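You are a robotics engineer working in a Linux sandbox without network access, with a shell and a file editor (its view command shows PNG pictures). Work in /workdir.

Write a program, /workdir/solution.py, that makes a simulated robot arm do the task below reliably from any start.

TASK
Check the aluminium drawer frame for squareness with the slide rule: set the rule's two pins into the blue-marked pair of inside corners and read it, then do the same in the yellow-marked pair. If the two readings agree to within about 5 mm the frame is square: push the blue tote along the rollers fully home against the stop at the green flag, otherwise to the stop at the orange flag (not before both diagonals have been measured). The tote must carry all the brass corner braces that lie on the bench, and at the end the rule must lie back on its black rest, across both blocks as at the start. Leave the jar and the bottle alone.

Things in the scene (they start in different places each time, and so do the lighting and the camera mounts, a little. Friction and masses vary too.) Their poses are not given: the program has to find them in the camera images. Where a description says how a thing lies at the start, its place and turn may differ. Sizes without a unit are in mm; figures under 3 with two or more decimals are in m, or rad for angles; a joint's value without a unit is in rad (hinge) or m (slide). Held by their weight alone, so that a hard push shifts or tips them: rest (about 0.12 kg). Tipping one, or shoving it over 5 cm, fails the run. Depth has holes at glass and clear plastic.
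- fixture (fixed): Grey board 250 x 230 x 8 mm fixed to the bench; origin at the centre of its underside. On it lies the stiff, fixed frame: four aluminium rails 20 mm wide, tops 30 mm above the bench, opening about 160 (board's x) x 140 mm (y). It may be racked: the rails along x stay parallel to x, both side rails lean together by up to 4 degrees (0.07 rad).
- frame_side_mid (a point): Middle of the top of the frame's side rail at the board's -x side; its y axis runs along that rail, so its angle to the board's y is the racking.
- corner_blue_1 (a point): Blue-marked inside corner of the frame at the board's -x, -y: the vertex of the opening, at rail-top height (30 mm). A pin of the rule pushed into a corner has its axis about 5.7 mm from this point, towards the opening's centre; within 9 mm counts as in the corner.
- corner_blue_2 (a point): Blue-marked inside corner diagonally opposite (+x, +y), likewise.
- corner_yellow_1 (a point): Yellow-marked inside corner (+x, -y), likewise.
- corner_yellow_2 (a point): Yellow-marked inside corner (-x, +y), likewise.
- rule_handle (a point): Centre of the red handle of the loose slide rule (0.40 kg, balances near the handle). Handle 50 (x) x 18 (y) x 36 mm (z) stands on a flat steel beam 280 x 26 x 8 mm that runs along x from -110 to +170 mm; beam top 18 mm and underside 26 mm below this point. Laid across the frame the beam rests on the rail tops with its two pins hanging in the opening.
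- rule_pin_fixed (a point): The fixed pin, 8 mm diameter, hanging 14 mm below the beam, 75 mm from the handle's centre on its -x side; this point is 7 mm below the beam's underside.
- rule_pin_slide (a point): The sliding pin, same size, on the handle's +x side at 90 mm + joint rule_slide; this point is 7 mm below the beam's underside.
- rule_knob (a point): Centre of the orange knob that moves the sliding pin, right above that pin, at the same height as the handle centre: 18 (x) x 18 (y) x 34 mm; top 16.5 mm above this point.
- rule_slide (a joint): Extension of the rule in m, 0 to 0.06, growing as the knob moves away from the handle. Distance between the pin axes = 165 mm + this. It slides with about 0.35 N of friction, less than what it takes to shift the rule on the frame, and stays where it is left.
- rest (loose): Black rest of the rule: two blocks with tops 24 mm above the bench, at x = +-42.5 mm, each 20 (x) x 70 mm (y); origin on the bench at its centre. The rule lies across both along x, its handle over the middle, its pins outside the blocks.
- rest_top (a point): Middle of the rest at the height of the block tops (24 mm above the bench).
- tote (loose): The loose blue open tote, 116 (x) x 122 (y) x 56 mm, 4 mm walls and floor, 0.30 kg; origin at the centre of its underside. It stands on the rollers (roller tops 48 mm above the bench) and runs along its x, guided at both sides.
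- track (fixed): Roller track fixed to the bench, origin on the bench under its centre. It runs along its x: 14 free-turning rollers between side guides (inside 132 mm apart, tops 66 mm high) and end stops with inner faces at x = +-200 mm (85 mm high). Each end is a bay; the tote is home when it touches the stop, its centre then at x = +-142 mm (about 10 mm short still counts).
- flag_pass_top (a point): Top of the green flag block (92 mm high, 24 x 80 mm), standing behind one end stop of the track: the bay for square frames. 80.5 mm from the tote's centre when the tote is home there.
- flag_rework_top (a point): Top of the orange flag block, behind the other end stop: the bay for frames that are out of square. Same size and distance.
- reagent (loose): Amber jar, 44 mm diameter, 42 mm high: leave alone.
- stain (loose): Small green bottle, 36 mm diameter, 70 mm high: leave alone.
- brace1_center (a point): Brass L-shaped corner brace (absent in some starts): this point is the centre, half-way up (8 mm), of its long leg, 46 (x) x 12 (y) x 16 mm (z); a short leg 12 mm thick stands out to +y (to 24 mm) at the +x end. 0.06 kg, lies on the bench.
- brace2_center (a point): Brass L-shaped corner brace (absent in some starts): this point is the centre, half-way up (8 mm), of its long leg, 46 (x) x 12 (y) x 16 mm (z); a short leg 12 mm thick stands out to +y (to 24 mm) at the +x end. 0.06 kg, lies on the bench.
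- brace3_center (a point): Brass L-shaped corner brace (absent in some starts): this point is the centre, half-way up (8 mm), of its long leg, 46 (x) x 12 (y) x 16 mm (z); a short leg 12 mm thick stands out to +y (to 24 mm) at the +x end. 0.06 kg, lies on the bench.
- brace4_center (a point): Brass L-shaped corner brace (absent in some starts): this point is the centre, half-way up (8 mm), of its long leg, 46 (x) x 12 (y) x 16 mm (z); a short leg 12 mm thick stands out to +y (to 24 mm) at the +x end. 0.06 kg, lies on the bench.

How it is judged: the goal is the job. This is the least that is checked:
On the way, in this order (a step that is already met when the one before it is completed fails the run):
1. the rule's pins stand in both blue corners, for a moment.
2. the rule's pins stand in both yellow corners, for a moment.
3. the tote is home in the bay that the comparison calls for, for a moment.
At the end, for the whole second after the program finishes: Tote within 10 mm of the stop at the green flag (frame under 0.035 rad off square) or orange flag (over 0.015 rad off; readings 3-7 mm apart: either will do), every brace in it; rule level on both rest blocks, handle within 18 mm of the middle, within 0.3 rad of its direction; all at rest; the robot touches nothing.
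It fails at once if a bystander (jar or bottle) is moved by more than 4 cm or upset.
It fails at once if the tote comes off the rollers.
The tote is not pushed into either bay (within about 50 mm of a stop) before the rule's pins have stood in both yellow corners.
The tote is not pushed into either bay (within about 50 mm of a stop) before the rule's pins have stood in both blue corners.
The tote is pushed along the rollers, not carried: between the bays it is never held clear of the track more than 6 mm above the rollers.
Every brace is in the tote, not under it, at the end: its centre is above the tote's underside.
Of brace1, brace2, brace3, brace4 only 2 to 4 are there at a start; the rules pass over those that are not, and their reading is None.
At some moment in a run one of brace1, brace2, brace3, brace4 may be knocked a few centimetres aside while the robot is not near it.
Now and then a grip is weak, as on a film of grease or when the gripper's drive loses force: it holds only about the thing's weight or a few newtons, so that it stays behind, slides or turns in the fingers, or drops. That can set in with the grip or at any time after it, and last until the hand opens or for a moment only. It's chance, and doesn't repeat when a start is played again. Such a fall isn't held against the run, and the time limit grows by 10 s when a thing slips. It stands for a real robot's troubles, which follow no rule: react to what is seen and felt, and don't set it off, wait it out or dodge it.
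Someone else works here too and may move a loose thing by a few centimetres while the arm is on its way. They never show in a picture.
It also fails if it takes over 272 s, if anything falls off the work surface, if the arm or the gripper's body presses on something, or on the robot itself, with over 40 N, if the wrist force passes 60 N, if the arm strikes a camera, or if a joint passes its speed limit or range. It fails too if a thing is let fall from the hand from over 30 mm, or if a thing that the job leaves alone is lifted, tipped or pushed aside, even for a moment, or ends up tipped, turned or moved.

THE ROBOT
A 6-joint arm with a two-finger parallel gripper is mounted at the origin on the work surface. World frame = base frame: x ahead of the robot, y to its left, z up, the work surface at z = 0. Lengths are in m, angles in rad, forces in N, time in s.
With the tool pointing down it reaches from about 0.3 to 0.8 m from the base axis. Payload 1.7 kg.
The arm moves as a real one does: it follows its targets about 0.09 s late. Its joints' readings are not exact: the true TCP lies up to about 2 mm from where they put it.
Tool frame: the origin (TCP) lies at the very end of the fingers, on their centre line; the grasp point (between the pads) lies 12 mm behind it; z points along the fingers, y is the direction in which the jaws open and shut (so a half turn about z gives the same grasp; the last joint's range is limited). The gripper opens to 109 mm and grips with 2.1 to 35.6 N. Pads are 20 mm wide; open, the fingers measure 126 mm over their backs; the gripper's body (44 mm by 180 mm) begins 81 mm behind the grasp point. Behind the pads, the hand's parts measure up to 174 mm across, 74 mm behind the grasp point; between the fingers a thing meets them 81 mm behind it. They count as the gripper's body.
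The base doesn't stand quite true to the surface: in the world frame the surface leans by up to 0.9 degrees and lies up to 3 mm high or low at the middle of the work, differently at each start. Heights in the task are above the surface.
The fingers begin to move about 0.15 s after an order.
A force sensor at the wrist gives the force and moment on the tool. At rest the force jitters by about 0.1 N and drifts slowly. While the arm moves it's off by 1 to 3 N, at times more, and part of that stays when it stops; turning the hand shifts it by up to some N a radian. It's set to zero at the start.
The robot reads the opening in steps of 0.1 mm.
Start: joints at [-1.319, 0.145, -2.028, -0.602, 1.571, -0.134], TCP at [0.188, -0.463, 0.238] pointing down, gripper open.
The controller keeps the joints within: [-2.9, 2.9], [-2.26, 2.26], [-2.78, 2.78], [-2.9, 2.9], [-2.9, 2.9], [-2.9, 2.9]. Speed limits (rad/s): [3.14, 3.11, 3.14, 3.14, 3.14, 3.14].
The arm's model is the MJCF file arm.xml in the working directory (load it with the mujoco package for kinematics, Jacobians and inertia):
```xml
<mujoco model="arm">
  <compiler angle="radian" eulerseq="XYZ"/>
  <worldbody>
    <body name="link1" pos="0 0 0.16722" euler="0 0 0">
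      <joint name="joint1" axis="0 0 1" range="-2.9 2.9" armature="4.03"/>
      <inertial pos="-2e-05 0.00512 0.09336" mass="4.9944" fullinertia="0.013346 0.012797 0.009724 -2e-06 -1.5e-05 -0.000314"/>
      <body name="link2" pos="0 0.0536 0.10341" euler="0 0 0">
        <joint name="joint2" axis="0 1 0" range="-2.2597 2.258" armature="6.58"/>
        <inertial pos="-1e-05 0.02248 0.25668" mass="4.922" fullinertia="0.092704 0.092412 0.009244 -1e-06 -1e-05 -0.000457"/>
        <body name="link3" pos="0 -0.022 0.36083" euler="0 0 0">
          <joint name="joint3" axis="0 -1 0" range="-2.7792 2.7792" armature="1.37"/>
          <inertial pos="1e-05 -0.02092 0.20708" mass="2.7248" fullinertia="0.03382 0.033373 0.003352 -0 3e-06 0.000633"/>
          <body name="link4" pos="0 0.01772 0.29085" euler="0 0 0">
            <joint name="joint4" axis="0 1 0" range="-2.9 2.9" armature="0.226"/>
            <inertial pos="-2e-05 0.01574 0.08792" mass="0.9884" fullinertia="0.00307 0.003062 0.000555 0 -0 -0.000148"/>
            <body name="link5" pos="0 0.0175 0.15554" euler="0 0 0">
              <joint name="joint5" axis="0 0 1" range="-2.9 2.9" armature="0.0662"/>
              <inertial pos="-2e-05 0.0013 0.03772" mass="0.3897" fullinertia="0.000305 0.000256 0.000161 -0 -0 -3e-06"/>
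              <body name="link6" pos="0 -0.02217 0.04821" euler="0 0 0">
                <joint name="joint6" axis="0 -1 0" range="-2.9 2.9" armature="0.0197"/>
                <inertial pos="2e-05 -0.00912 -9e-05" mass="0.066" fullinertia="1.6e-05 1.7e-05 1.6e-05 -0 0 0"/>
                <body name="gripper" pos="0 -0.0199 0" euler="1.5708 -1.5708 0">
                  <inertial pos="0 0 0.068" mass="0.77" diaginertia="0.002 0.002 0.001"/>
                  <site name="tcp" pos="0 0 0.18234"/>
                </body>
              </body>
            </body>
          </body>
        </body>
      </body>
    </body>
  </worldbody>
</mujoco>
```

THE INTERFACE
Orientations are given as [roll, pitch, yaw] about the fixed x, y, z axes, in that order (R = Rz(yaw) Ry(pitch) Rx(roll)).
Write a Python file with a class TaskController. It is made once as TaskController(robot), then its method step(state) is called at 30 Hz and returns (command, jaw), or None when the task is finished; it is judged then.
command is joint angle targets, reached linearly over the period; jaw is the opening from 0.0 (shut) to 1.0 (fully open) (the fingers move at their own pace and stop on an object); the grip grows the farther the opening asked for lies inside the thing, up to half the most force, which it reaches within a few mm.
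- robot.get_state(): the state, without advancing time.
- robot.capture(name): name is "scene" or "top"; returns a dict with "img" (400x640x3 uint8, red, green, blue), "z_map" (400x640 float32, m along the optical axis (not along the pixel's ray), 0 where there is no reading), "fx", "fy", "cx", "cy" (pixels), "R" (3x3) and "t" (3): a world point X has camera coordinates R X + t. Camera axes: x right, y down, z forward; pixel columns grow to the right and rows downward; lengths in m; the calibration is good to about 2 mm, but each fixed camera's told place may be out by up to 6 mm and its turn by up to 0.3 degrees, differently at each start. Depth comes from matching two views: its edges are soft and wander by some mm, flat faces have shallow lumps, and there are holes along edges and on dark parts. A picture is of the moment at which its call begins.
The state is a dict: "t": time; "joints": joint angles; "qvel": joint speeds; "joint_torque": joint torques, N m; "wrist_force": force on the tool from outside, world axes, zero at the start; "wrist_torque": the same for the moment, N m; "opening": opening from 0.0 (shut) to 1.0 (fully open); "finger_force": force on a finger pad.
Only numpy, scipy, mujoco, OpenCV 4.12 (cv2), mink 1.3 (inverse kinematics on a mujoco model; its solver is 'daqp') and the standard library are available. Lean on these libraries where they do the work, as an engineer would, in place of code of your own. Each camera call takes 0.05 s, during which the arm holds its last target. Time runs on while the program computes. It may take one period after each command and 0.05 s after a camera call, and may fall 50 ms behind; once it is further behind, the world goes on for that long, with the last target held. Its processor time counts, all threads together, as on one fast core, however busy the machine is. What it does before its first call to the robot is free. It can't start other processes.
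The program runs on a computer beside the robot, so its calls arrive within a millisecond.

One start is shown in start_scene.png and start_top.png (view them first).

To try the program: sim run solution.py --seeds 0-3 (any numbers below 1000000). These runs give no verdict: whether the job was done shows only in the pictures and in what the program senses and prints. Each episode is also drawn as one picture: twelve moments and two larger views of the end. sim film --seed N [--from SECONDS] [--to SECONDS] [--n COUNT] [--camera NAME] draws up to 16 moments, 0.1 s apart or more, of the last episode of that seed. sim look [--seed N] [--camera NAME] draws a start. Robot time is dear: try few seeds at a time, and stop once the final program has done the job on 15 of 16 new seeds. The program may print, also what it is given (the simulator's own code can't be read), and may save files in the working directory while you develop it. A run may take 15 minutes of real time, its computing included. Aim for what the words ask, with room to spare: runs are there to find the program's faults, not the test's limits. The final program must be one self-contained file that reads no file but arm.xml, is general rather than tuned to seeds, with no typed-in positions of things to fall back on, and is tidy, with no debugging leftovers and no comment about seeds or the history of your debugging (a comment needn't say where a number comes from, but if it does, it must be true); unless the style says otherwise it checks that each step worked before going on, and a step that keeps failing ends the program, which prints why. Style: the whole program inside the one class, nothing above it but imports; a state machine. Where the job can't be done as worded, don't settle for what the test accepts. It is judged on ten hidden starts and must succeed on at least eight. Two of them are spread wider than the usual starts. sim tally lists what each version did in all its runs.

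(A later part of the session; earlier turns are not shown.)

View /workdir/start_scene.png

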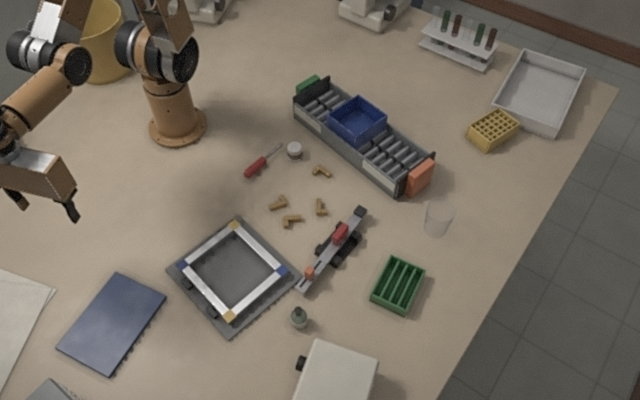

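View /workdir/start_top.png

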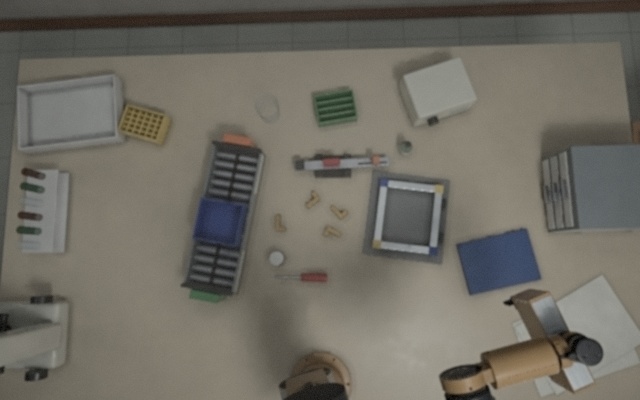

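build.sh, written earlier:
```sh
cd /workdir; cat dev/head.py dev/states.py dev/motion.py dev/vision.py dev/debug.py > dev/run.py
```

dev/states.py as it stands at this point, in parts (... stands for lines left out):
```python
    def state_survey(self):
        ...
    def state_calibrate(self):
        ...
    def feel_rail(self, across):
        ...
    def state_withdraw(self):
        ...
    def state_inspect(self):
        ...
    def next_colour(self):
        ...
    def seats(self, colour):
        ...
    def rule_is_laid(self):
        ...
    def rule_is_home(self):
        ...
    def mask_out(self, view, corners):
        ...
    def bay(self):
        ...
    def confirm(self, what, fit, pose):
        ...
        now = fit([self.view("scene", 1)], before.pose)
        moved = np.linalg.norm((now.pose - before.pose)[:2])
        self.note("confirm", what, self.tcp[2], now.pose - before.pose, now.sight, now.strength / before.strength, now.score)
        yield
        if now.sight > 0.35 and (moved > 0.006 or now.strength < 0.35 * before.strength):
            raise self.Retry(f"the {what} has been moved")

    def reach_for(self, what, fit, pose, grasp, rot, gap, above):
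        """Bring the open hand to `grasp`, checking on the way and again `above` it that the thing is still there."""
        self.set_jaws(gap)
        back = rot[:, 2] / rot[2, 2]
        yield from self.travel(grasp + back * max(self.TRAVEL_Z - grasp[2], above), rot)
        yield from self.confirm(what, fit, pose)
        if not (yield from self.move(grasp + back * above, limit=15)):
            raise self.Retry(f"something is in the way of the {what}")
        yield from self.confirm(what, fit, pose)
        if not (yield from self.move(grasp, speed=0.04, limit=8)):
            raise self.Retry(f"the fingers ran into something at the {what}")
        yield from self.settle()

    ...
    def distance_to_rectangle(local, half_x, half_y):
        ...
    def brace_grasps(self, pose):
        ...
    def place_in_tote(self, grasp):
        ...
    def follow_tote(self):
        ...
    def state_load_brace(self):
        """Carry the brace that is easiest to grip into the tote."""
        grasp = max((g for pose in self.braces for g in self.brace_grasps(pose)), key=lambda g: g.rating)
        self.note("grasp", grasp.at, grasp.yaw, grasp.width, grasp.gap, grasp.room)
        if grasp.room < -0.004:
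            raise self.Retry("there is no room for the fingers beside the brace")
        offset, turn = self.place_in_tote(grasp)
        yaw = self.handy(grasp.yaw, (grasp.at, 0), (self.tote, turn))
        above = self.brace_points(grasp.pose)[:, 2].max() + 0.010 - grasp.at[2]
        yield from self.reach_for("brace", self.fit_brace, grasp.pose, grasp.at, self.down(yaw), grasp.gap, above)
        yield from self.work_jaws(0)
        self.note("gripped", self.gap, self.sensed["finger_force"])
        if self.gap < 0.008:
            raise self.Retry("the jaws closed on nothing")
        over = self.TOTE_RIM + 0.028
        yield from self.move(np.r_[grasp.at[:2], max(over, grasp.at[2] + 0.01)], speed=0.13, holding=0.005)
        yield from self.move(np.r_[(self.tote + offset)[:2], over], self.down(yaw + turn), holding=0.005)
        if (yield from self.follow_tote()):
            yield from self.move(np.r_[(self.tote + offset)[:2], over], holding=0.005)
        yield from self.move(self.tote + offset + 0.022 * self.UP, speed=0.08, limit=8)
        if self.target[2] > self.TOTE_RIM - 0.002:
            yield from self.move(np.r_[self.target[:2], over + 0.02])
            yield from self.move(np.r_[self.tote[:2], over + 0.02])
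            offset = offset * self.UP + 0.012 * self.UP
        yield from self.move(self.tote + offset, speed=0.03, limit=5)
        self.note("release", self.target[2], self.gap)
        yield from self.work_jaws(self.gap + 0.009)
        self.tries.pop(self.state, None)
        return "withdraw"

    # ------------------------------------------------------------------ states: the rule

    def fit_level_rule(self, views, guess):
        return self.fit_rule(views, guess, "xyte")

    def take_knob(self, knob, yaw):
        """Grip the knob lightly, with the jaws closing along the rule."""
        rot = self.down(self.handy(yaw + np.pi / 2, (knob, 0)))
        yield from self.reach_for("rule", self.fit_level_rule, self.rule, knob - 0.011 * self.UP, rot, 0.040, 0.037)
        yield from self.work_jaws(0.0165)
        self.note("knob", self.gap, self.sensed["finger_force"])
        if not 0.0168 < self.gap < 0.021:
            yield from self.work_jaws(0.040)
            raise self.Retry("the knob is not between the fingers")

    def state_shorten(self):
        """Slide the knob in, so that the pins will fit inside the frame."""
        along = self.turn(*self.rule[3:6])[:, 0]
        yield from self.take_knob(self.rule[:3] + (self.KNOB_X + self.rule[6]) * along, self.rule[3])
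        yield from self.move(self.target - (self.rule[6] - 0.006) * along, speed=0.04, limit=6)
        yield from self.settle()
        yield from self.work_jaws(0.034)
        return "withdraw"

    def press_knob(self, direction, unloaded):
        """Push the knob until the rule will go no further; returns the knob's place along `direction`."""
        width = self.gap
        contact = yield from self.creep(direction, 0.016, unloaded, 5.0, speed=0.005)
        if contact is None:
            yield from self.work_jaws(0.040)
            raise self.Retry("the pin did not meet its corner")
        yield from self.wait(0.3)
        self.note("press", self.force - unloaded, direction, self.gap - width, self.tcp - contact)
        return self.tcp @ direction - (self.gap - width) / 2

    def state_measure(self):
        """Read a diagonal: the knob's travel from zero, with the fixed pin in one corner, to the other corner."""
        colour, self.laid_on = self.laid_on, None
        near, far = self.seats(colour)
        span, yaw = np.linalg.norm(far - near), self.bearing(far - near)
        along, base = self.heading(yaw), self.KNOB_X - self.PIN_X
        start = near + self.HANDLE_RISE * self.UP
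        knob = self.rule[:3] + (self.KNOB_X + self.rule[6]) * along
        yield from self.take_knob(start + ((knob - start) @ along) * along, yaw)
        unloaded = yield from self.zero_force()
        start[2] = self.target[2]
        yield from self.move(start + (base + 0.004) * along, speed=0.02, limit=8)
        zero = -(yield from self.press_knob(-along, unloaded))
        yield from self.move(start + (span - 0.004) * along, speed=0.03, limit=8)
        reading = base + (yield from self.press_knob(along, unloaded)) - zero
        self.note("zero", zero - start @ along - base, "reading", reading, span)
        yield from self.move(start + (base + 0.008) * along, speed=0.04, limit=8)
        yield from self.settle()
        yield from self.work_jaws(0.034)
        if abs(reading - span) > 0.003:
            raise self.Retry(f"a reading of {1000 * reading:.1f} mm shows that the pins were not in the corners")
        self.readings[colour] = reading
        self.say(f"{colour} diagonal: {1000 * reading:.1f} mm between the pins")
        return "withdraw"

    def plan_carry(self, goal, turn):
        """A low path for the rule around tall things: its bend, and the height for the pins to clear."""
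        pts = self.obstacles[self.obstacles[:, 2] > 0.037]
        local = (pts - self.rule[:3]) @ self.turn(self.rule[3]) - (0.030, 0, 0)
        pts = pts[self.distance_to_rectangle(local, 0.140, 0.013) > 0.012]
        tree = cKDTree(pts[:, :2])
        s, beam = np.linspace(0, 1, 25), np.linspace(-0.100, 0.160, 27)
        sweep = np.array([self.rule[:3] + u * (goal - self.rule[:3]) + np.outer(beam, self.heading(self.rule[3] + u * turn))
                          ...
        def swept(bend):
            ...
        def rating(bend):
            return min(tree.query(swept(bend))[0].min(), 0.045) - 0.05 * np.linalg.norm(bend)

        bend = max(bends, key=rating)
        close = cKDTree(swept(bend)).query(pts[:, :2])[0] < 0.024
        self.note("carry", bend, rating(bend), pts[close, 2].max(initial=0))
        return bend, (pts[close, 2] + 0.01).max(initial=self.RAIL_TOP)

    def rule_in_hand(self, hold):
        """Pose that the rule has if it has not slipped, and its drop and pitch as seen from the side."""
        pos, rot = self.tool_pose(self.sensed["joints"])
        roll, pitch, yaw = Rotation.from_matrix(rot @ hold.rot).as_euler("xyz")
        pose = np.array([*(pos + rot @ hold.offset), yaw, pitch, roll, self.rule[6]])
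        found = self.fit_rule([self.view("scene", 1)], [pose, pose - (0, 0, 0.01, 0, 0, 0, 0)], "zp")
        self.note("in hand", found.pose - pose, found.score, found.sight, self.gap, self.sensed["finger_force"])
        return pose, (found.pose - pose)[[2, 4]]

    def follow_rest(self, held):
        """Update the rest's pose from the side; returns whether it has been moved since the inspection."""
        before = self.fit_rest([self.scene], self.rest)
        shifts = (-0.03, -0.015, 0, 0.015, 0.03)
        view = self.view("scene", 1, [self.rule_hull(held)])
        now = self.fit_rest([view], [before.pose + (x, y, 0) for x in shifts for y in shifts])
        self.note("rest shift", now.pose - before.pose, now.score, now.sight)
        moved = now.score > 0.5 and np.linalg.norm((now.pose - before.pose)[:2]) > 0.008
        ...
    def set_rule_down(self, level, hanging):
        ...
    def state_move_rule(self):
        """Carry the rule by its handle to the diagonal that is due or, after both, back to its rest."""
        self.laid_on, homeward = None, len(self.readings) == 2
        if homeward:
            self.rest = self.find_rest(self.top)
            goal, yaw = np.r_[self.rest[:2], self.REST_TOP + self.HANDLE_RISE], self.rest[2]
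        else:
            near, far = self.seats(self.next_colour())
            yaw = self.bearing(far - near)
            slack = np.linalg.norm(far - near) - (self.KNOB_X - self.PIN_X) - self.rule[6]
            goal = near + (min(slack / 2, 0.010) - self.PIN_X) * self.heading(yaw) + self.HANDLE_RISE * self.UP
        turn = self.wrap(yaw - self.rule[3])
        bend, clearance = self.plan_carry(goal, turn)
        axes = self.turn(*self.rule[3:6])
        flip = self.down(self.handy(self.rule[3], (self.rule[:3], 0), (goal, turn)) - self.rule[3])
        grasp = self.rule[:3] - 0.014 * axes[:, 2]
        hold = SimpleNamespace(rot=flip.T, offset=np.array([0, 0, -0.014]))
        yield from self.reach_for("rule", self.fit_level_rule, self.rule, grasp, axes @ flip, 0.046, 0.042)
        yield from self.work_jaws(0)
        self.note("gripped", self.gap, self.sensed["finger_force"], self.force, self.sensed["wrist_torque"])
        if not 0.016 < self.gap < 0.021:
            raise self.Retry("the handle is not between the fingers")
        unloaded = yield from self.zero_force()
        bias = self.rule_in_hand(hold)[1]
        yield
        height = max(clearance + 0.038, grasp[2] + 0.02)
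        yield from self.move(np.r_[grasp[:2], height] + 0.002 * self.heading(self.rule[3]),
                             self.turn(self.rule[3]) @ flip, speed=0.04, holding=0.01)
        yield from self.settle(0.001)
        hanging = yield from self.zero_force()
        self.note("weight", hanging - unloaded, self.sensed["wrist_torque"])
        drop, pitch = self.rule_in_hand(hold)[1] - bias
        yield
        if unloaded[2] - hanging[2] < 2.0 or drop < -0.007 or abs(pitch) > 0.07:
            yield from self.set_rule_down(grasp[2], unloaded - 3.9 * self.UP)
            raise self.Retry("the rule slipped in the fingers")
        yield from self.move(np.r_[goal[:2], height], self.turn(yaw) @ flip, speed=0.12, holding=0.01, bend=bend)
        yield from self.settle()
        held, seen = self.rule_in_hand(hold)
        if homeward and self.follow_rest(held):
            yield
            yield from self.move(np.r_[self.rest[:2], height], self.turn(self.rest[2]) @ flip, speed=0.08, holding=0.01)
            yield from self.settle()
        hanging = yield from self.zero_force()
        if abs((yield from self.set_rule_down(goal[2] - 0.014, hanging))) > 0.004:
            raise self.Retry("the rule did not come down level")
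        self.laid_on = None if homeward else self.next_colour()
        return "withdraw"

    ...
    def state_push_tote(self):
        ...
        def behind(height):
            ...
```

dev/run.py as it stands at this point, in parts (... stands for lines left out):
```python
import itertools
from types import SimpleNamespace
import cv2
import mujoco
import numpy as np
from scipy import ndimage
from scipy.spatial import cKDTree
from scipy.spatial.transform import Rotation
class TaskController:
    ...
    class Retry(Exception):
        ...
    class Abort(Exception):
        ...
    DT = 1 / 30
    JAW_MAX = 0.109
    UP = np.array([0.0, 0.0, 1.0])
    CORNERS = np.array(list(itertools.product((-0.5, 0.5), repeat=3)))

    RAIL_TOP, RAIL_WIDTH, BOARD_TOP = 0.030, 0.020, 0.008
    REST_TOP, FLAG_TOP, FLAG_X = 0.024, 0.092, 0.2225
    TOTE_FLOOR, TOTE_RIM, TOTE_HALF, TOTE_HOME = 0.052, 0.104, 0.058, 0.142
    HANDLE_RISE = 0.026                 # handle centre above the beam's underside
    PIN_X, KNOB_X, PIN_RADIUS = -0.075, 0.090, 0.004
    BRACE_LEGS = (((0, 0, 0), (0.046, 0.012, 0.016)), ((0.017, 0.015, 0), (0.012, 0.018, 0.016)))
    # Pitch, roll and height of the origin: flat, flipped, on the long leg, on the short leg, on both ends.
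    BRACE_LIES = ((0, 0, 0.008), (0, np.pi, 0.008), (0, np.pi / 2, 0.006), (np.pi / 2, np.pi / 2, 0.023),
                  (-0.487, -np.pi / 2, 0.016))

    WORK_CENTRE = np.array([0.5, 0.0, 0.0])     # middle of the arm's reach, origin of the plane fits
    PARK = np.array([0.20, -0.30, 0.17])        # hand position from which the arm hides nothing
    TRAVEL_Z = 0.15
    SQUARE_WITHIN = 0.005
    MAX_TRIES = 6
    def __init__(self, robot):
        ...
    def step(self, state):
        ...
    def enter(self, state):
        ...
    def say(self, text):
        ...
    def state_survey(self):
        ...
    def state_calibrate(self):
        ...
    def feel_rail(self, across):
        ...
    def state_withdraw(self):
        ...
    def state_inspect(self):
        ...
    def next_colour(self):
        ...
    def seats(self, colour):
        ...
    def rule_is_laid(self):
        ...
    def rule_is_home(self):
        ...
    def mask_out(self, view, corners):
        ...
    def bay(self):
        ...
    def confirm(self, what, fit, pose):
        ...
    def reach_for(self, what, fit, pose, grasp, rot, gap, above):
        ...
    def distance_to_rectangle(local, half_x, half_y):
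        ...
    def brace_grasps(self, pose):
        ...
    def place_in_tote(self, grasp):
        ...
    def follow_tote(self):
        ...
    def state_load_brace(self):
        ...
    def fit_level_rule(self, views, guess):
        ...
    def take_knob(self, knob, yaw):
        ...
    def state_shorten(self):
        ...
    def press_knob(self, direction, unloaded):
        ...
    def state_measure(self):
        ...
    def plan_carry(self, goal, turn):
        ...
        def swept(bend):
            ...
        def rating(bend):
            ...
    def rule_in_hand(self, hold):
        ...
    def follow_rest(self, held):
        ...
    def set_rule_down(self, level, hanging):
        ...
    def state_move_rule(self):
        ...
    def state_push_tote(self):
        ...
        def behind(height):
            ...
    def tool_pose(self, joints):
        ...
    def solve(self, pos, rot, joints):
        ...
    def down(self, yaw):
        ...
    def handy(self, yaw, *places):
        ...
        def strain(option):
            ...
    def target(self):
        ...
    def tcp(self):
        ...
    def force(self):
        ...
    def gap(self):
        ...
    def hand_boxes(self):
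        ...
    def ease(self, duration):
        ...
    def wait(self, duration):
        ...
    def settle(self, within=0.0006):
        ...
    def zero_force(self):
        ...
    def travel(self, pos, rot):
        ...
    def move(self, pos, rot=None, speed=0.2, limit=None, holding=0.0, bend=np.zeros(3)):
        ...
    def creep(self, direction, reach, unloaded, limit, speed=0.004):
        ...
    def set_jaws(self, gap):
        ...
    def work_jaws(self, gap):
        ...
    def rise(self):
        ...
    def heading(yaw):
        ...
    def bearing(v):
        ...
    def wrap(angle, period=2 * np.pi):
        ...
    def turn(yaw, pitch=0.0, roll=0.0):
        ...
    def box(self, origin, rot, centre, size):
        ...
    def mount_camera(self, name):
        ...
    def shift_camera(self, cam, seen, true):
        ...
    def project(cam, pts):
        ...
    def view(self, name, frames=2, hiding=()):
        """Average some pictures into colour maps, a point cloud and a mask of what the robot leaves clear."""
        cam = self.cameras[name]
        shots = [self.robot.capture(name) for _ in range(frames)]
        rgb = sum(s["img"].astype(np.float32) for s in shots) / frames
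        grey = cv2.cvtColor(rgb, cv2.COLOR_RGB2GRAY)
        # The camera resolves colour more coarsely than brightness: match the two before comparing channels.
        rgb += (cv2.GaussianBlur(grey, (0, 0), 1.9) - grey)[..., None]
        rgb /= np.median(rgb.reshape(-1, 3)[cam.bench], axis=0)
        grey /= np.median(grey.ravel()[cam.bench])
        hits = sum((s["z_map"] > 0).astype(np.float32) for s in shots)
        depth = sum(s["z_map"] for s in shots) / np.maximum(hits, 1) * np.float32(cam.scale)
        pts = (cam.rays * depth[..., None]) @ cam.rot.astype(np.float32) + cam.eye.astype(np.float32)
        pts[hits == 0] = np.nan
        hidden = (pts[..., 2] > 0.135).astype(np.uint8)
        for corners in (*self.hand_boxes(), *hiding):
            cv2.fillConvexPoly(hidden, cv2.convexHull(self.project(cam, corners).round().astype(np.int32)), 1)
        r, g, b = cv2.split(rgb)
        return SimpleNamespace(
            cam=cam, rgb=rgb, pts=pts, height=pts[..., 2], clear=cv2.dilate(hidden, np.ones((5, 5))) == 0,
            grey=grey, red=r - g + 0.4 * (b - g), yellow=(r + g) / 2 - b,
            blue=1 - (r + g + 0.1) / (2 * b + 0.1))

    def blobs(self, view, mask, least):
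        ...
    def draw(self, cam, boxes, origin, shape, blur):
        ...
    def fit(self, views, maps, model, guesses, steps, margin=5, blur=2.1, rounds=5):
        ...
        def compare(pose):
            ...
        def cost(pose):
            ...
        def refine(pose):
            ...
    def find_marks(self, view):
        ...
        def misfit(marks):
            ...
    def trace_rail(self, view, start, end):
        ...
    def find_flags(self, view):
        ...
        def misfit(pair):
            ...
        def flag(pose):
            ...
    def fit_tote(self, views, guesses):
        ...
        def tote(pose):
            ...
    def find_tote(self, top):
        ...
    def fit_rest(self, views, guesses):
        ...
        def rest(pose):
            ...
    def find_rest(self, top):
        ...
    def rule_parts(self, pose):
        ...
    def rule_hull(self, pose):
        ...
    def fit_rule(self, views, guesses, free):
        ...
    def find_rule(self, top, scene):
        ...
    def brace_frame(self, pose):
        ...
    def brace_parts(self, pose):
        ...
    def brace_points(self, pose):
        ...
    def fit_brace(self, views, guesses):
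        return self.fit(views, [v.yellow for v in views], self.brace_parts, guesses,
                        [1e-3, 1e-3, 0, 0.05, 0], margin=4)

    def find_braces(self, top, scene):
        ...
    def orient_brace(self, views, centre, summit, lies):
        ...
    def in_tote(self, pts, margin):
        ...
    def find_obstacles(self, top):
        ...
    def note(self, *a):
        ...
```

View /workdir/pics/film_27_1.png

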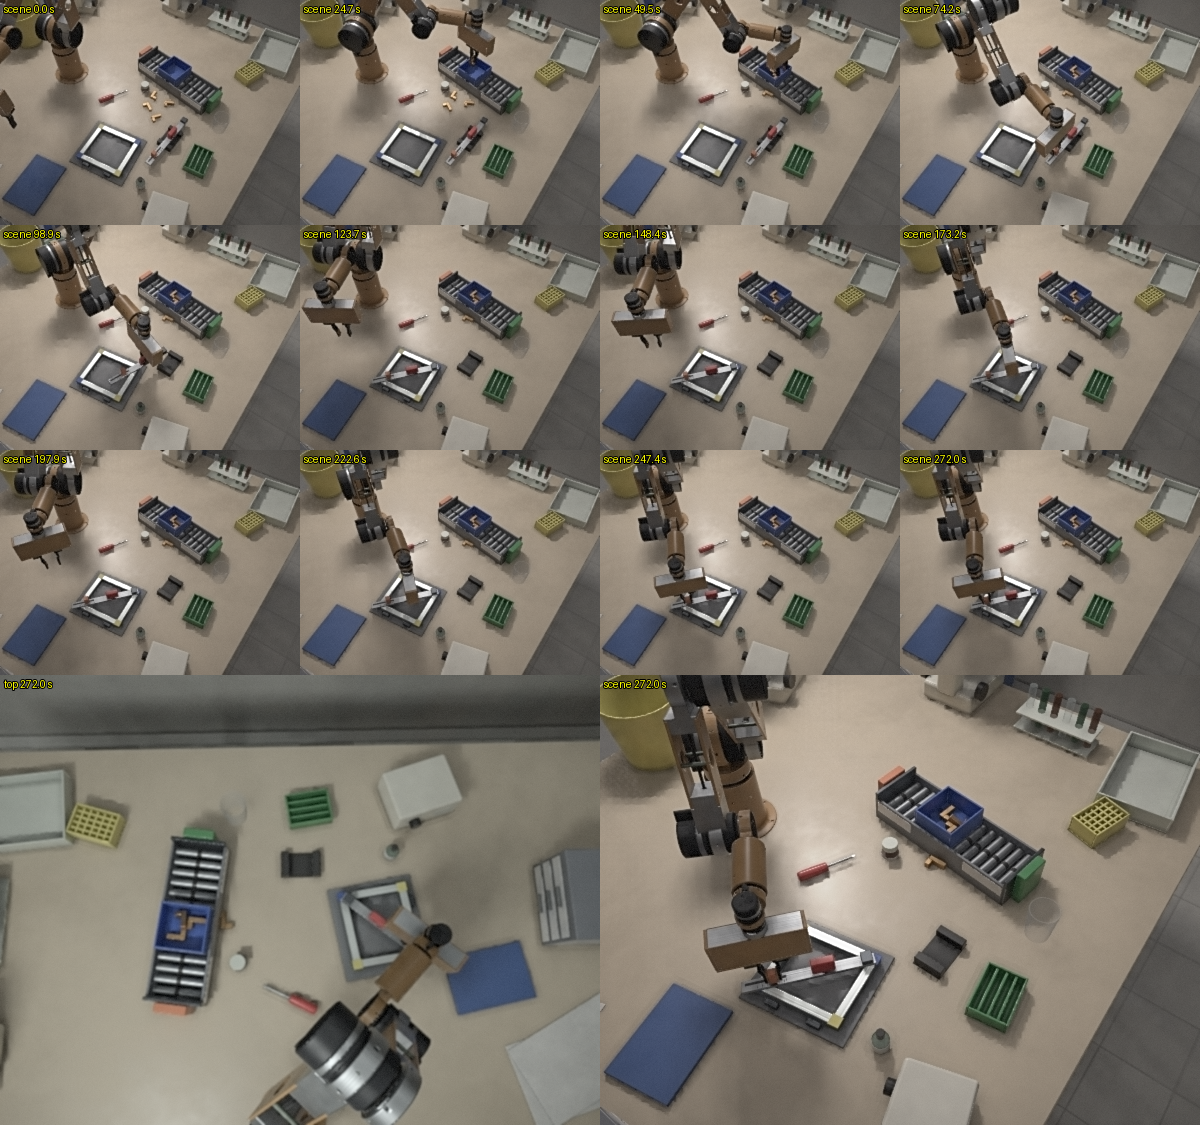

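```bash
cd /workdir; cat > dev/ed.py <<'E'
import re
def sub(f,a,b):
    p=f'/workdir/dev/{f}.py'; t=open(p).read(); assert t.count(a)==1,(t.count(a),a); open(p,'w').write(t.replace(a,b))
def meth(f,name,new):
    p=f'/workdir/dev/{f}.py'; t=open(p).read()
    m=re.search(r'(    @\w+\n)?    def '+name+r'\(.*?(?=\n\n    (def |@|# ---)|\Z)',t,re.S); assert m,name
    end=m.end(); new=new.strip('\n')
    if not new: t=t[:m.start()]+t[end+2:]
    else: t=t[:m.start()]+new+('\n' if end==len(t) else '')+t[end:]
    open(p,'w').write(t)
E
python - <<'E'
import sys; sys.path.insert(0,'dev')
from ed import *
meth('states','confirm','''
    def displacement(self, before, now, colour, part, axes):
        """How far a part is seen to have moved along `axes` between two views, or None if it is hidden.

        A part that has left its place altogether counts as 5 cm off."""
        def shifted(shift):
            return [[box + shift for box in part]]

        first = self.fit([before], [getattr(before, colour)], shifted, np.zeros(3), 1e-3 * axes)
        second = self.fit([now], [getattr(now, colour)], shifted, first.pose, 1e-3 * axes)
        self.note("   part", self.tcp[2], second.pose - first.pose, second.sight, second.strength / first.strength, second.score)
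        if second.sight < 0.4:
            return None
        return np.linalg.norm(second.pose - first.pose) if second.strength > 0.35 * first.strength else 0.05

    def confirm(self, what, colour, parts):
        """Make sure, from the side, that a thing still lies where it did at the last inspection."""
        yield from self.settle(0.002)
        now = self.view("scene", 1)
        moved = [self.displacement(self.scene, now, colour, part, 1 - self.UP) or 0 for part in parts]
        yield
        if max(moved) > 0.007:
            raise self.Retry(f"the {what} has been moved")
''')
sub('states','def reach_for(self, what, fit, pose,','def reach_for(self, what, colour, parts,')
t=open('dev/states.py').read()
t=t.replace('self.confirm(what, fit, pose)','self.confirm(what, colour, parts)').replace('self.fit_level_rule, self.rule,','"red", self.rule_parts(self.rule),').replace('self.fit_brace, grasp.pose,','"yellow", self.brace_parts(grasp.pose),')
open('dev/states.py','w').write(t)
meth('states','fit_level_rule','')
meth('states','take_knob','''
    def cage_knob(self, knob, yaw):
        """Stand the fingers before and behind the knob without gripping it, so that it is only pushed."""
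        rot = self.down(self.handy(yaw + np.pi / 2, (knob, 0)))
        yield from self.reach_for("rule", "red", self.rule_parts(self.rule), knob - 0.011 * self.UP, rot, 0.040, 0.037)
        yield from self.work_jaws(self.KNOB_SIZE + 2 * self.KNOB_PLAY)
''')
meth('states','state_shorten','''
    def state_shorten(self):
        """Slide the knob in, so that the pins will fit inside the frame."""
        along = self.turn(*self.rule[3:6])[:, 0]
        yield from self.cage_knob(self.rule[:3] + (self.KNOB_X + self.rule[6]) * along, self.rule[3])
        yield from self.move(self.target - (self.rule[6] - 0.007 + self.KNOB_PLAY) * along, speed=0.04, limit=8)
        yield from self.settle()
        yield from self.work_jaws(0.036)
        return "withdraw"
''')
meth('states','press_knob','''
    def press_knob(self, direction, unloaded):
        """Push the knob until the rule will go no further; returns the knob's place along `direction`."""
        contact = yield from self.creep(direction, 0.016, unloaded, 4.5)
        if contact is None:
            yield from self.work_jaws(0.036)
            raise self.Retry("the pin did not meet its corner")
        return contact @ direction - (self.gap - self.KNOB_SIZE) / 2
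''')
meth('states','state_measure','''
    def state_measure(self):
        """Read a diagonal: the knob's travel from zero, with the fixed pin in one corner, to the other corner."""
        colour, self.laid_on = self.laid_on, None
        near, far = self.seats(colour)
        span, yaw = np.linalg.norm(far - near), self.bearing(far - near)
        along, base = self.heading(yaw), self.KNOB_X - self.PIN_X
        start = near + self.HANDLE_RISE * self.UP
        knob = self.rule[:3] + (self.KNOB_X + self.rule[6]) * along
        yield from self.cage_knob(start + ((knob - start) @ along) * along, yaw)
        unloaded = yield from self.zero_force()
        self.trace = (start, self.turn(yaw), unloaded)
        start[2] = self.target[2]
        yield from self.move(start + (base + 0.004 - self.KNOB_PLAY) * along, speed=0.02, limit=10)
        zero = -(yield from self.press_knob(-along, unloaded))
        yield from self.move(start + (span - 0.004 + self.KNOB_PLAY) * along, speed=0.03, limit=10)
        reading = base + (yield from self.press_knob(along, unloaded)) - zero
        self.note("zero", zero - start @ along - base, "reading", reading, span)
        yield from self.move(start + (base + 0.007 - self.KNOB_PLAY) * along, speed=0.04, limit=15)
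        yield from self.settle()
        self.trace = None
        yield from self.work_jaws(0.036)
        if abs(reading - span) > 0.003:
            raise self.Retry(f"a reading of {1000 * reading:.1f} mm shows that the pins were not in the corners")
        self.readings[colour] = reading
        self.say(f"{colour} diagonal: {1000 * reading:.1f} mm between the pins")
        return "withdraw"
''')
meth('states','rule_in_hand','''
    def rule_in_hand(self, hold):
        """The pose that the held rule has if it has not slipped, and how far off that its knob is seen."""
        pos, rot = self.tool_pose(self.sensed["joints"])
        roll, pitch, yaw = Rotation.from_matrix(rot @ hold.rot).as_euler("xyz")
        pose = np.array([*(pos + rot @ hold.offset), yaw, pitch, roll, self.rule[6]])
        knob, view = self.rule_parts(pose)[1][0], self.view("scene", 1)
        found = self.fit([view], [view.red], lambda rise: [[knob + rise * self.UP]],
                         [[rise] for rise in (-0.02, -0.01, 0, 0.01, 0.02)], [1e-3])
        self.note("in hand", found.pose, found.score, found.sight, self.gap, self.sensed["finger_force"])
        return pose, found.pose[0]
''')
sub('states','''        bias = self.rule_in_hand(hold)[1]
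        yield
''','')
sub('states','drop, pitch = self.rule_in_hand(hold)[1] - bias','sag = self.rule_in_hand(hold)[1]')
sub('states','drop < -0.007 or abs(pitch) > 0.07','abs(sag) > 0.009')
sub('head','PIN_X, KNOB_X, PIN_RADIUS = -0.075, 0.090, 0.004','PIN_X, KNOB_X, PIN_RADIUS = -0.075, 0.090, 0.004\n    KNOB_SIZE, KNOB_PLAY = 0.018, 0.003')
sub('vision','[v.yellow for v in views], self.brace_parts','[v.yellow for v in views], self.brace_parts')
sub('vision','yellow=(r + g) / 2 - b,','yellow=np.maximum((r + g) / 2 - b, -0.01),')
E
cat > dev/x1.py <<'E'

    trace=None
    _step=step
    def step(self,st):
        import time
        r=self._step(st)
        if self.trace:
            o,R,f=self.trace
            with np.printoptions(precision=1,suppress=True): print('T %.2f'%st['t'],(self.target-o)@R*1e3,(self.tcp-o)@R*1e3,(self.force-f)@R,'%.1f %.1f'%(self.gap*1e3,st['finger_force']))
        if self.tries or (len(self.readings)==1 and self.state=='move_rule'): return None
        return r
    def find_braces(self,*a): return []
E
sh dev/build.sh; cat dev/run.py dev/x1.py > dev/exp.py; time sim run dev/exp.py --seeds 0
```

```text
seed 0: ran (43.43 s, 0.23 s of it while the program computed)
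  peaks (forces smoothed over 0.04 s; joint_speed as a share of its limit): {'wrist_N': 29.79, 'joint_speed': 0.72}
  printed:
         0.0 marks [[ 0.6168 -0.2062  0.03  ] [ 0.4167 -0.3291  0.03  ] [ 0.5925 -0.3641  0.03  ] [ 0.441  -0.171   0.03  ]] [[ 0.611  -0.2082  0.03  ] [ 0.4118 -0.3306  0.03  ] [ 0.5871 -0.3658  0.03  ] [ 0.4358 -0.1734  0.03  ]]
         0.0 -> calibrate
         5.0 rail 0.0214 7.8232 3.6428
        10.4 rail 0.0205 -3.5208 1.8790
        14.5 shift [-0.0007  0.0009  0.004 ]
        14.5 -> withdraw
        17.0 -> inspect
        17.0 rule raw [ 0.6523  0.0386  0.0459 -1.5236  0.0289  0.      0.0013] 0.9822
        17.0 rule [ 0.6519  0.0387  0.05   -1.5228  0.      0.      0.0017] tote [-0.0127  0.0008  0.    ]
        17.3 -> move_rule
        17.3 carry [0. 0. 0.] 0.0391 0.0000
        18.9    part 0.1483 [0.0002 0.     0.    ] 0.9999 1.0670 0.9720
        18.9    part 0.1483 [ 0.0001 -0.0003  0.    ] 1.0000 1.0762 0.9529
        19.7    part 0.0792 [0.0005 0.0005 0.    ] 0.9002 1.0474 0.9781
        19.7    part 0.0792 [ 0.0004 -0.0005  0.    ] 1.0000 0.8677 0.9501
        21.4 gripped 0.0180 17.7189 [ -5.0938 -12.4343   0.5252] [-0.4385  0.2132  0.1437]
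        22.6 weight [ 0.2254  0.0092 -4.5171] [-0.4076  0.1546  0.1066]
        22.6 in hand [-0.0058] 0.9235 1.0000 0.0180 17.7178
        25.9 in hand [-0.0023] 0.9680 0.9606 0.0180 17.7175
        28.0 set down -0.0001 [-1.2501  0.7679  4.8709]
        28.6 -> withdraw
        30.4 -> inspect
        30.4 rule raw [ 0.5264 -0.2624  0.0546 -2.6039  0.0147  0.      0.0014] 0.9901
        30.4 rule [ 0.5261 -0.2614  0.056  -2.5763  0.      0.      0.0017] tote [-0.0127  0.0008  0.    ]
        30.8 laid [[ 0.0089 -0.0019  0.026 ] [ 0.1755  0.0025  0.026 ]]
        30.8 -> measure
        31.9    part 0.1486 [-0.0001  0.      0.    ] 1.0000 1.0130 0.9858
        31.9    part 0.1486 [ 0.0001 -0.      0.    ] 1.0000 1.0174 0.9903
        32.7    part 0.0829 [0.     0.0001 0.    ] 0.9978 0.9922 0.9846
        32.7    part 0.0829 [-0.0001 -0.      0.    ] 0.8373 0.9847 0.9913
    T 34.38 [175.5  -0.    0. ] [175.6  -0.1  -0.3] [0.  0.1 0.1] 24.0 0.0
    T 34.42 [175.4  -0.    0. ] [175.6  -0.1  -0.3] [0.2 0.  0. ] 24.0 0.0
    T 34.45 [175.  -0.   0.] [175.6  -0.1  -0.3] [ 0.1  0.  -0. ] 24.0 0.0
    T 34.48 [174.4  -0.    0. ] [175.5  -0.1  -0.3] [-0.   0.1  0. ] 24.0 0.0
    T 34.52 [173.6  -0.    0. ] [175.4  -0.2  -0.3] [-0.1  0.   0.2] 24.0 0.0
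    T 34.55 [172.5  -0.   -0. ] [175.2  -0.3  -0.3] [ 0.4 -0.2  0.3] 24.0 0.0
    T 34.58 [171.4  -0.   -0. ] [174.8  -0.5  -0.3] [ 0.4  0.2 -0.1] 24.0 0.0
    T 34.62 [170.2  -0.   -0. ] [174.2  -0.7  -0.3] [ 0.5 -0.1  0.1] 24.0 0.0
    T 34.65 [169.  -0.  -0.] [173.4  -1.1  -0.3] [ 0.1 -0.2  0.4] 24.0 0.0
    T 34.68 [168.  -0.  -0.] [172.4  -1.3  -0.2] [ 1.  -0.4 -0.2] 24.0 0.2
    T 34.72 [167.2  -0.    0. ] [171.1  -1.    0.3] [ 0.5 -0.3 -0.1] 24.0 0.2
    T 34.75 [166.6  -0.    0. ] [169.7  -0.5   0.9] [-0.5 -0.1  0.6] 24.0 0.0
    T 34.78 [166.2  -0.    0. ] [168.4  -0.2   1.2] [-0.3 -0.2 -0.4] 24.0 0.2
    T 34.82 [166.  -0.   0.] [167.4   0.    1.3] [ 0.3 -0.3 -0.2] 24.0 0.3
    T 34.85 [166.  -0.   0.] [166.6   0.1   1.3] [ 0.4 -0.6  0.4] 24.0 0.4
    T 34.88 [166.  -0.   0.] [166.    0.2   1.2] [ 0.4 -0.6  0.7] 24.0 0.3
    T 34.92 [165.9  -0.    0. ] [165.7   0.3   1.2] [ 0.6 -0.3  0.4] 24.0 0.3
    T 34.95 [165.7  -0.    0. ] [165.6   0.2   1. ] [0.7 0.2 0.5] 24.0 0.4
    T 34.98 [165.6  -0.    0. ] [165.6   0.2   0.8] [0.6 0.2 0. ] 24.0 0.3
    T 35.02 [165.5  -0.    0. ] [165.7   0.1   0.6] [ 0.3  0.  -0.3] 24.0 0.2
    T 35.05 [165.3  -0.    0. ] [165.7   0.1   0.5] [ 0.2 -0.  -0.2] 24.0 0.1
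    T 35.08 [165.2  -0.    0. ] [165.6   0.1   0.4] [ 0.2  0.2 -0.1] 24.0 0.1
    T 35.12 [165.1  -0.    0. ] [165.7   0.1   0.3] [0.4 0.  0.2] 24.0 0.3
    T 35.15 [164.9  -0.    0. ] [165.5   0.1   0.3] [0.7 0.1 0.3] 24.0 0.4
    T 35.18 [164.8  -0.    0. ] [165.4   0.2   0.2] [ 1.  -0.3  0.7] 24.0 0.4
    T 35.22 [164.7  -0.    0. ] [165.2   0.2   0.2] [ 1.1 -0.2  0.5] 24.0 0.4
    T 35.25 [164.5  -0.    0. ] [165.1   0.2   0.2] [ 1.1 -0.1  0.9] 24.0 0.4
    T 35.28 [164.4  -0.    0. ] [165.    0.2   0.2] [ 1.1 -0.3  0.7] 24.0 0.4
    T 35.32 [164.3  -0.    0. ] [164.8   0.1   0.2] [ 1.  -0.1  0.7] 24.0 0.4
    T 35.35 [164.1  -0.    0. ] [164.7   0.2   0.2] [0.9 0.  1. ] 24.0 0.4
    T 35.38 [164.  -0.   0.] [164.5   0.1   0.2] [0.9 0.  0.7] 24.0 0.4
    T 35.42 [163.9  -0.    0. ] [164.4   0.1   0.1] [1.1 0.1 0.5] 24.0 0.4
    T 35.45 [163.7  -0.    0. ] [164.2   0.1   0.1] [1.2 0.  0.6] 24.0 0.4
    T 35.48 [163.6  -0.    0. ] [164.1   0.1   0.1] [1.2 0.  0.7] 24.0 0.4
    T 35.52 [163.5  -0.    0. ] [164.    0.1   0.1] [1.1 0.1 0.7] 24.0 0.4
    T 35.55 [163.3  -0.    0. ] [163.8   0.1   0.1] [1.1 0.1 0.8] 24.0 0.4
    T 35.58 [163.2  -0.    0. ] [163.7   0.1   0.1] [1.1 0.3 0.8] 24.0 0.4
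    T 35.62 [163.1  -0.    0. ] [163.6   0.    0. ] [ 1.2 -0.   0.8] 24.0 0.4
    T 35.65 [162.9  -0.    0. ] [163.4   0.    0. ] [1.  0.  0.6] 24.0 0.4
    T 35.68 [162.8  -0.    0. ] [163.3   0.    0. ] [1.1 0.1 0.5] 24.0 0.4
    T 35.72 [162.7  -0.    0. ] [163.2   0.    0. ] [ 1.1 -0.2  0.7] 24.0 0.4
    T 35.75 [162.5  -0.    0. ] [163.   0.   0.] [ 1.1 -0.1  0.7] 24.0 0.4
    T 35.78 [162.4  -0.    0. ] [162.9   0.    0. ] [1.  0.  0.7] 24.0 0.4
    T 35.82 [162.3  -0.    0. ] [162.8   0.    0. ] [ 1.3 -0.2  0.7] 24.0 0.4
    T 35.85 [162.1  -0.    0. ] [162.6   0.    0. ] [ 1.3 -0.3  0.9] 24.0 0.4
    T 35.88 [162.  -0.   0.] [162.5   0.    0. ] [ 1.5 -0.1  1. ] 24.0 0.4
    T 35.92 [161.9  -0.    0. ] [162.3   0.    0. ] [ 1.3 -0.2  1. ] 24.0 0.4
    T 35.95 [161.7  -0.    0. ] [162.2   0.    0. ] [ 1.1 -0.2  1.1] 24.0 0.4
    T 35.98 [161.6  -0.    0. ] [162.1   0.    0. ] [ 1.2 -0.1  1.1] 24.0 0.4
    T 36.02 [161.5  -0.    0. ] [162.   0.  -0.] [ 1.3 -0.   1.1] 24.0 0.4
    T 36.05 [161.3  -0.    0. ] [161.8   0.   -0. ] [ 1.1 -0.   1.2] 24.0 0.4
    T 36.08 [161.2  -0.    0. ] [161.7   0.   -0. ] [ 1.1 -0.2  1.3] 24.0 0.4
    T 36.12 [161.1  -0.    0. ] [161.5   0.    0. ] [ 1.2 -0.1  1.2] 24.0 0.4
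    T 36.15 [160.9  -0.    0. ] [161.5   0.   -0. ] [ 2.  -0.3  1.5] 24.0 0.8
    T 36.18 [160.8  -0.    0. ] [161.4  -0.   -0. ] [ 1.8 -0.2  1.4] 24.0 0.8
    T 36.22 [160.7  -0.    0. ] [161.2   0.    0. ] [ 2.  -0.3  1.6] 24.0 0.9
    T 36.25 [160.5  -0.    0. ] [161.2   0.1  -0. ] [ 2.9 -0.4  2.1] 24.0 1.5
    T 36.28 [160.4  -0.    0. ] [161.1   0.   -0. ] [ 3.9 -0.6  2.3] 24.0 1.9
    T 36.32 [160.3  -0.    0. ] [161.1   0.1  -0. ] [ 4.4 -0.7  2.6] 24.0 2.2
    T 36.35 [161.3  -0.    0. ] [161.1   0.1  -0. ] [ 5.4 -0.7  2.8] 24.1 2.5
    T 36.38 [161.3  -0.    0. ] [161.    0.1  -0. ] [ 5.9 -0.8  2.8] 24.1 2.9
    T 36.42 [161.5  -0.    0. ] [161.    0.1  -0. ] [ 5.8 -1.   2.9] 24.1 2.8
    T 36.45 [161.7  -0.    0. ] [161.1   0.1  -0. ] [ 5.8 -0.8  2.9] 24.1 2.8
    T 36.48 [162.1  -0.    0. ] [161.    0.1  -0. ] [ 5.8 -0.7  2.9] 24.1 2.8
    T 36.52 [162.6  -0.    0. ] [161.    0.1   0. ] [ 5.8 -0.7  2.9] 24.1 2.8
    T 36.55 [163.4  -0.    0. ] [161.1   0.1  -0. ] [ 5.7 -0.9  2.9] 24.1 2.8
    T 36.58 [164.2  -0.    0. ] [161.    0.1  -0. ] [ 5.8 -0.7  3. ] 24.1 2.8
    T 36.62 [165.3  -0.    0. ] [161.    0.1  -0. ] [ 5.6 -1.   3. ] 24.1 2.8
    T 36.65 [166.5  -0.    0. ] [161.1   0.2  -0. ] [ 3.7 -0.8  2.1] 24.1 1.7
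    T 36.68 [167.8  -0.    0. ] [161.3   0.3  -0. ] [ 0.5 -0.   0.4] 24.0 0.2
    T 36.72 [169.3  -0.    0. ] [161.8   0.1  -0.3] [-0.   0.1  0.1] 24.0 0.0
    T 36.75 [170.9  -0.    0. ] [163.   -0.3  -0.8] [ 0.1 -0.3 -0.2] 24.0 0.0
    T 36.78 [172.6  -0.    0. ] [164.6  -1.   -1.6] [-0.2 -0.6 -0.2] 24.0 0.0
    T 36.82 [174.3  -0.    0. ] [166.5  -1.3  -2.2] [-0.1  0.3  0.1] 24.0 0.0
    T 36.85 [176.1  -0.    0. ] [168.3  -1.5  -2.6] [-0.1 -0.1  0.7] 24.0 0.2
    T 36.88 [178.  -0.   0.] [170.4  -1.5  -2.8] [-0.3 -0.5  0.3] 24.0 0.2
    T 36.92 [179.8  -0.    0. ] [172.4  -1.5  -2.9] [-1.1 -0.2 -0.2] 24.0 0.2
    T 36.95 [181.6  -0.    0. ] [174.5  -1.5  -2.8] [-0.9 -0.4 -0.4] 24.0 0.2
    T 36.98 [183.4  -0.    0. ] [176.6  -1.4  -2.6] [-0.9 -0.1 -0.3] 24.0 0.2
    T 37.02 [185.1  -0.    0. ] [178.6  -1.2  -2.2] [-1.1  0.1 -0.5] 24.0 0.2
    T 37.05 [186.7  -0.    0. ] [180.5  -1.   -1.8] [-0.1  0.6 -0.4] 24.0 0.2
    T 37.08 [188.2  -0.    0. ] [182.4  -0.8  -1.5] [0.1 0.2 0.1] 24.0 0.2
    T 37.12 [189.5  -0.    0. ] [184.2  -0.7  -1.2] [-0.2 -0.1 -0.2] 24.0 0.2
    T 37.15 [190.7  -0.    0. ] [186.   -0.5  -0.9] [ 0.2 -0.4 -0.1] 24.0 0.2
    T 37.18 [191.8  -0.    0. ] [187.6  -0.3  -0.7] [-0.1  0.1 -0.2] 24.0 0.2
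    T 37.22 [192.6  -0.    0. ] [189.   -0.3  -0.5] [ 0.   0.5 -0. ] 24.0 0.2
    T 37.25 [193.3  -0.    0. ] [190.3  -0.2  -0.4] [ 0.   0.2 -0.1] 24.0 0.2
    T 37.28 [193.9  -0.    0. ] [191.5  -0.1  -0.3] [-0.1  0.2 -0.7] 24.0 0.2
    T 37.32 [194.3  -0.    0. ] [192.4  -0.1  -0.3] [ 0.   0.1 -0.4] 24.0 0.2
    T 37.35 [194.5  -0.    0. ] [193.2  -0.1  -0.2] [-0.3 -0.1 -0.2] 24.0 0.2
    T 37.38 [194.7  -0.    0. ] [193.8  -0.   -0.1] [-0.2  0.2 -0.2] 24.0 0.2
    T 37.42 [194.7  -0.    0. ] [194.2  -0.   -0.1] [-0.4 -0.  -0.3] 24.0 0.2
    T 37.45 [194.7  -0.    0. ] [194.5  -0.   -0.1] [-0.3  0.  -0.5] 24.0 0.2
    T 37.48 [194.7  -0.    0. ] [194.7  -0.   -0.1] [-0.2  0.2 -0.4] 24.0 0.2
    T 37.52 [194.8  -0.    0. ] [194.7  -0.   -0.1] [-0.3  0.2 -0.3] 24.0 0.2
    T 37.55 [195.  -0.   0.] [194.7  -0.   -0.1] [-0.4  0.2 -0.3] 24.0 0.2
    T 37.58 [195.1  -0.    0. ] [194.7  -0.   -0.1] [-0.4  0.1 -0.3] 24.0 0.2
    T 37.62 [195.2  -0.    0. ] [194.7  -0.   -0. ] [-0.4  0.3 -0.4] 24.0 0.2
    T 37.65 [195.4  -0.    0. ] [194.7  -0.   -0. ] [-0.3  0.3 -0.1] 24.0 0.2
    T 37.68 [195.5  -0.    0. ] [194.8  -0.   -0. ] [-0.2  0.2 -0.2] 24.0 0.2
    T 37.72 [195.6  -0.    0. ] [195.  -0.   0.] [-0.2  0.3 -0.2] 24.0 0.2
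    T 37.75 [195.8  -0.    0. ] [195.1  -0.   -0. ] [-0.3  0.4 -0.2] 24.0 0.2
    T 37.78 [195.9  -0.    0. ] [195.3  -0.    0. ] [-0.2  0.3 -0.2] 24.0 0.2
    T 37.82 [196.  -0.   0.] [195.5  -0.   -0. ] [-0.3  0.  -0.2] 24.0 0.2
    T 37.85 [196.2  -0.    0. ] [195.7  -0.   -0. ] [-0.1  0.1 -0.1] 24.0 0.2
    T 37.88 [196.3  -0.    0. ] [195.8  -0.   -0. ] [-0.  -0.  -0.1] 24.0 0.2
    T 37.92 [196.4  -0.    0. ] [196.   0.   0.] [-0.1  0.  -0.1] 24.0 0.2
    T 37.95 [196.6  -0.    0. ] [196.1  -0.    0. ] [-0.5  0.  -0.1] 24.0 0.2
    T 37.98 [196.7  -0.    0. ] [196.2  -0.   -0. ] [-0.4  0.2 -0.4] 24.0 0.2
    T 38.02 [196.8  -0.    0. ] [196.4  -0.   -0. ] [-0.2 -0.1 -0.4] 24.0 0.2
    T 38.05 [197.  -0.   0.] [196.5  -0.   -0. ] [-0.1 -0.  -0.4] 24.0 0.2
    T 38.08 [197.1  -0.    0. ] [196.6  -0.   -0. ] [-0.2 -0.2 -0.1] 24.0 0.2
    T 38.12 [197.2  -0.    0. ] [196.8   0.    0. ] [-0.1 -0.1 -0.4] 24.0 0.2
    T 38.15 [197.4  -0.    0. ] [196.9  -0.   -0. ] [-0.7 -0.2 -0.4] 24.0 0.5
    T 38.18 [197.5  -0.    0. ] [197.   -0.1  -0. ] [-1.2 -0.4 -0.1] 24.0 0.7
    T 38.22 [197.6  -0.    0. ] [197.1  -0.1  -0. ] [-1.5 -0.4  0. ] 24.0 0.8
    T 38.25 [197.8  -0.    0. ] [197.2  -0.1  -0. ] [-1.7 -0.7  0. ] 24.0 1.0
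    T 38.28 [197.9  -0.    0. ] [197.2  -0.1  -0. ] [-2.3 -1.  -0.1] 24.0 1.1
    T 38.32 [198.  -0.   0.] [197.3  -0.2  -0. ] [-2.7 -1.3  0.3] 24.0 1.2
    T 38.35 [198.2  -0.    0. ] [197.4  -0.2  -0. ] [-3.  -1.4  0.5] 24.0 1.4
    T 38.38 [198.3  -0.    0. ] [197.5  -0.2  -0. ] [-3.2 -1.5  0.7] 24.0 1.6
    T 38.42 [198.4  -0.    0. ] [197.6  -0.2   0. ] [-3.4 -1.7  0.8] 24.0 1.7
    T 38.45 [198.6  -0.    0. ] [197.7  -0.2   0. ] [-3.6 -1.9  0.7] 24.0 1.8
    T 38.48 [198.7  -0.    0. ] [197.8  -0.2   0. ] [-3.7 -2.1  0.8] 24.0 1.8
    T 38.52 [198.8  -0.    0. ] [198.   -0.2   0. ] [-3.6 -2.1  0.9] 24.0 1.8
    T 38.55 [199.  -0.   0.] [198.1  -0.2   0. ] [-3.8 -2.3  1. ] 24.0 1.9
    T 38.58 [199.1  -0.    0. ] [198.3  -0.1   0. ] [-3.8 -2.3  1. ] 24.1 1.9
    T 38.62 [199.2  -0.    0. ] [198.5  -0.1   0. ] [-3.7 -2.4  1. ] 24.1 1.9
    T 38.65 [199.4  -0.    0. ] [198.6  -0.1   0.1] [-4.  -2.5  0.8] 24.1 2.0
    T 38.68 [199.5  -0.    0. ] [198.7  -0.1   0.1] [-4.2 -2.4  1.1] 24.1 2.0
    T 38.72 [199.6  -0.    0. ] [198.9  -0.1   0.1] [-4.2 -2.6  1.2] 24.1 2.0
    T 38.75 [199.8  -0.    0. ] [199.   -0.1   0.1] [-4.4 -2.6  1.1] 24.1 2.0
        38.8 zero -0.0009 reading 0.1970 0.1957
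    T 38.78 [198.9  -0.    0. ] [199.2  -0.    0.1] [-4.8 -2.5  1.4] 24.1 2.3
    T 38.82 [198.8  -0.    0. ] [199.2  -0.1   0. ] [-5.9 -3.   1.2] 24.1 2.9
    T 38.85 [198.4  -0.    0. ] [199.2  -0.1   0.1] [-5.8 -2.8  1.1] 24.1 2.9
    T 38.88 [197.8  -0.    0. ] [199.2  -0.1   0.1] [-5.7 -2.8  1.2] 24.1 2.9
    T 38.92 [196.8  -0.    0. ] [199.2  -0.1   0.1] [-5.8 -2.9  1.2] 24.1 2.9
    T 38.95 [195.5  -0.    0. ] [199.2  -0.1   0.1] [-5.9 -2.9  1.2] 24.1 2.9
    T 38.98 [193.9  -0.    0. ] [199.2  -0.1   0.1] [-5.7 -2.8  1.2] 24.1 2.8
    T 39.02 [192.  -0.   0.] [199.1  -0.1   0.1] [-2.4 -1.9  0.9] 24.1 1.2
    T 39.05 [189.9  -0.    0. ] [198.9  -0.2   0.1] [ 0.3 -0.4 -0.3] 24.0 0.0
    T 39.08 [187.6  -0.    0. ] [197.9  -0.1   0.4] [ 0.4 -1.  -0.3] 24.0 0.0
    T 39.12 [185.2  -0.    0. ] [196.1   0.6   1.2] [ 0.5 -0.7 -0.6] 24.0 0.0
    T 39.15 [182.8  -0.    0. ] [193.8   1.2   2. ] [ 0.1 -0.5 -0.2] 24.0 0.0
    T 39.18 [180.4  -0.    0. ] [191.2   1.5   2.5] [ 1.6 -1.1 -0.4] 24.0 0.2
    T 39.22 [178.1  -0.    0. ] [188.4   1.6   2.8] [ 1.2 -1.2 -0.6] 24.0 0.2
    T 39.25 [175.9  -0.    0. ] [185.6   1.7   2.9] [ 0.9 -0.7 -0.5] 24.0 0.2
    T 39.28 [174.1  -0.    0. ] [182.7   1.6   2.8] [0.6 0.1 0.4] 24.0 0.2
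    T 39.32 [172.5  -0.    0. ] [180.    1.5   2.6] [ 0.6 -0.   0.1] 24.0 0.2
    T 39.35 [171.2  -0.    0. ] [177.5   1.3   2.3] [ 0.6 -0.8  0.4] 24.0 0.2
    T 39.38 [170.2  -0.    0. ] [175.3   1.1   1.9] [ 0.2 -0.1  0.5] 24.0 0.2
    T 39.42 [169.5  -0.    0. ] [173.3   0.8   1.5] [0.7 0.3 0.5] 24.0 0.2
    T 39.45 [169.2  -0.    0. ] [171.7   0.6   1.1] [ 1.  -0.   0.7] 24.0 0.2
    T 39.48 [169.  -0.   0.] [170.5   0.4   0.9] [ 0.8 -0.3  0.2] 24.0 0.2
    T 39.52 [169.  -0.   0.] [169.7   0.3   0.6] [ 0.6 -0.5  0. ] 24.0 0.2
    T 39.55 [169.  -0.   0.] [169.2   0.2   0.5] [ 0.2 -0.2 -0.1] 24.0 0.2
    [ 40.0 s] blue diagonal: 197.0 mm between the pins
        40.0 -> withdraw
        41.8 -> inspect
        41.8 rule raw [ 0.534  -0.2568  0.0534 -2.6044 -0.0007  0.      0.0071] 0.9916
        41.8 rule [ 0.5337 -0.2561  0.056  -2.5974  0.      0.      0.0068] tote [-0.0127  0.0008  0.    ]
        42.1 -> move_rule
        42.1 carry [0. 0. 0.] 0.0045 0.0370
seed 0 drawn, picture: /workdir/pics/film_28_0.png
1 run

real	2m41.427s
user	0m0.134s
sys	0m0.015s
```

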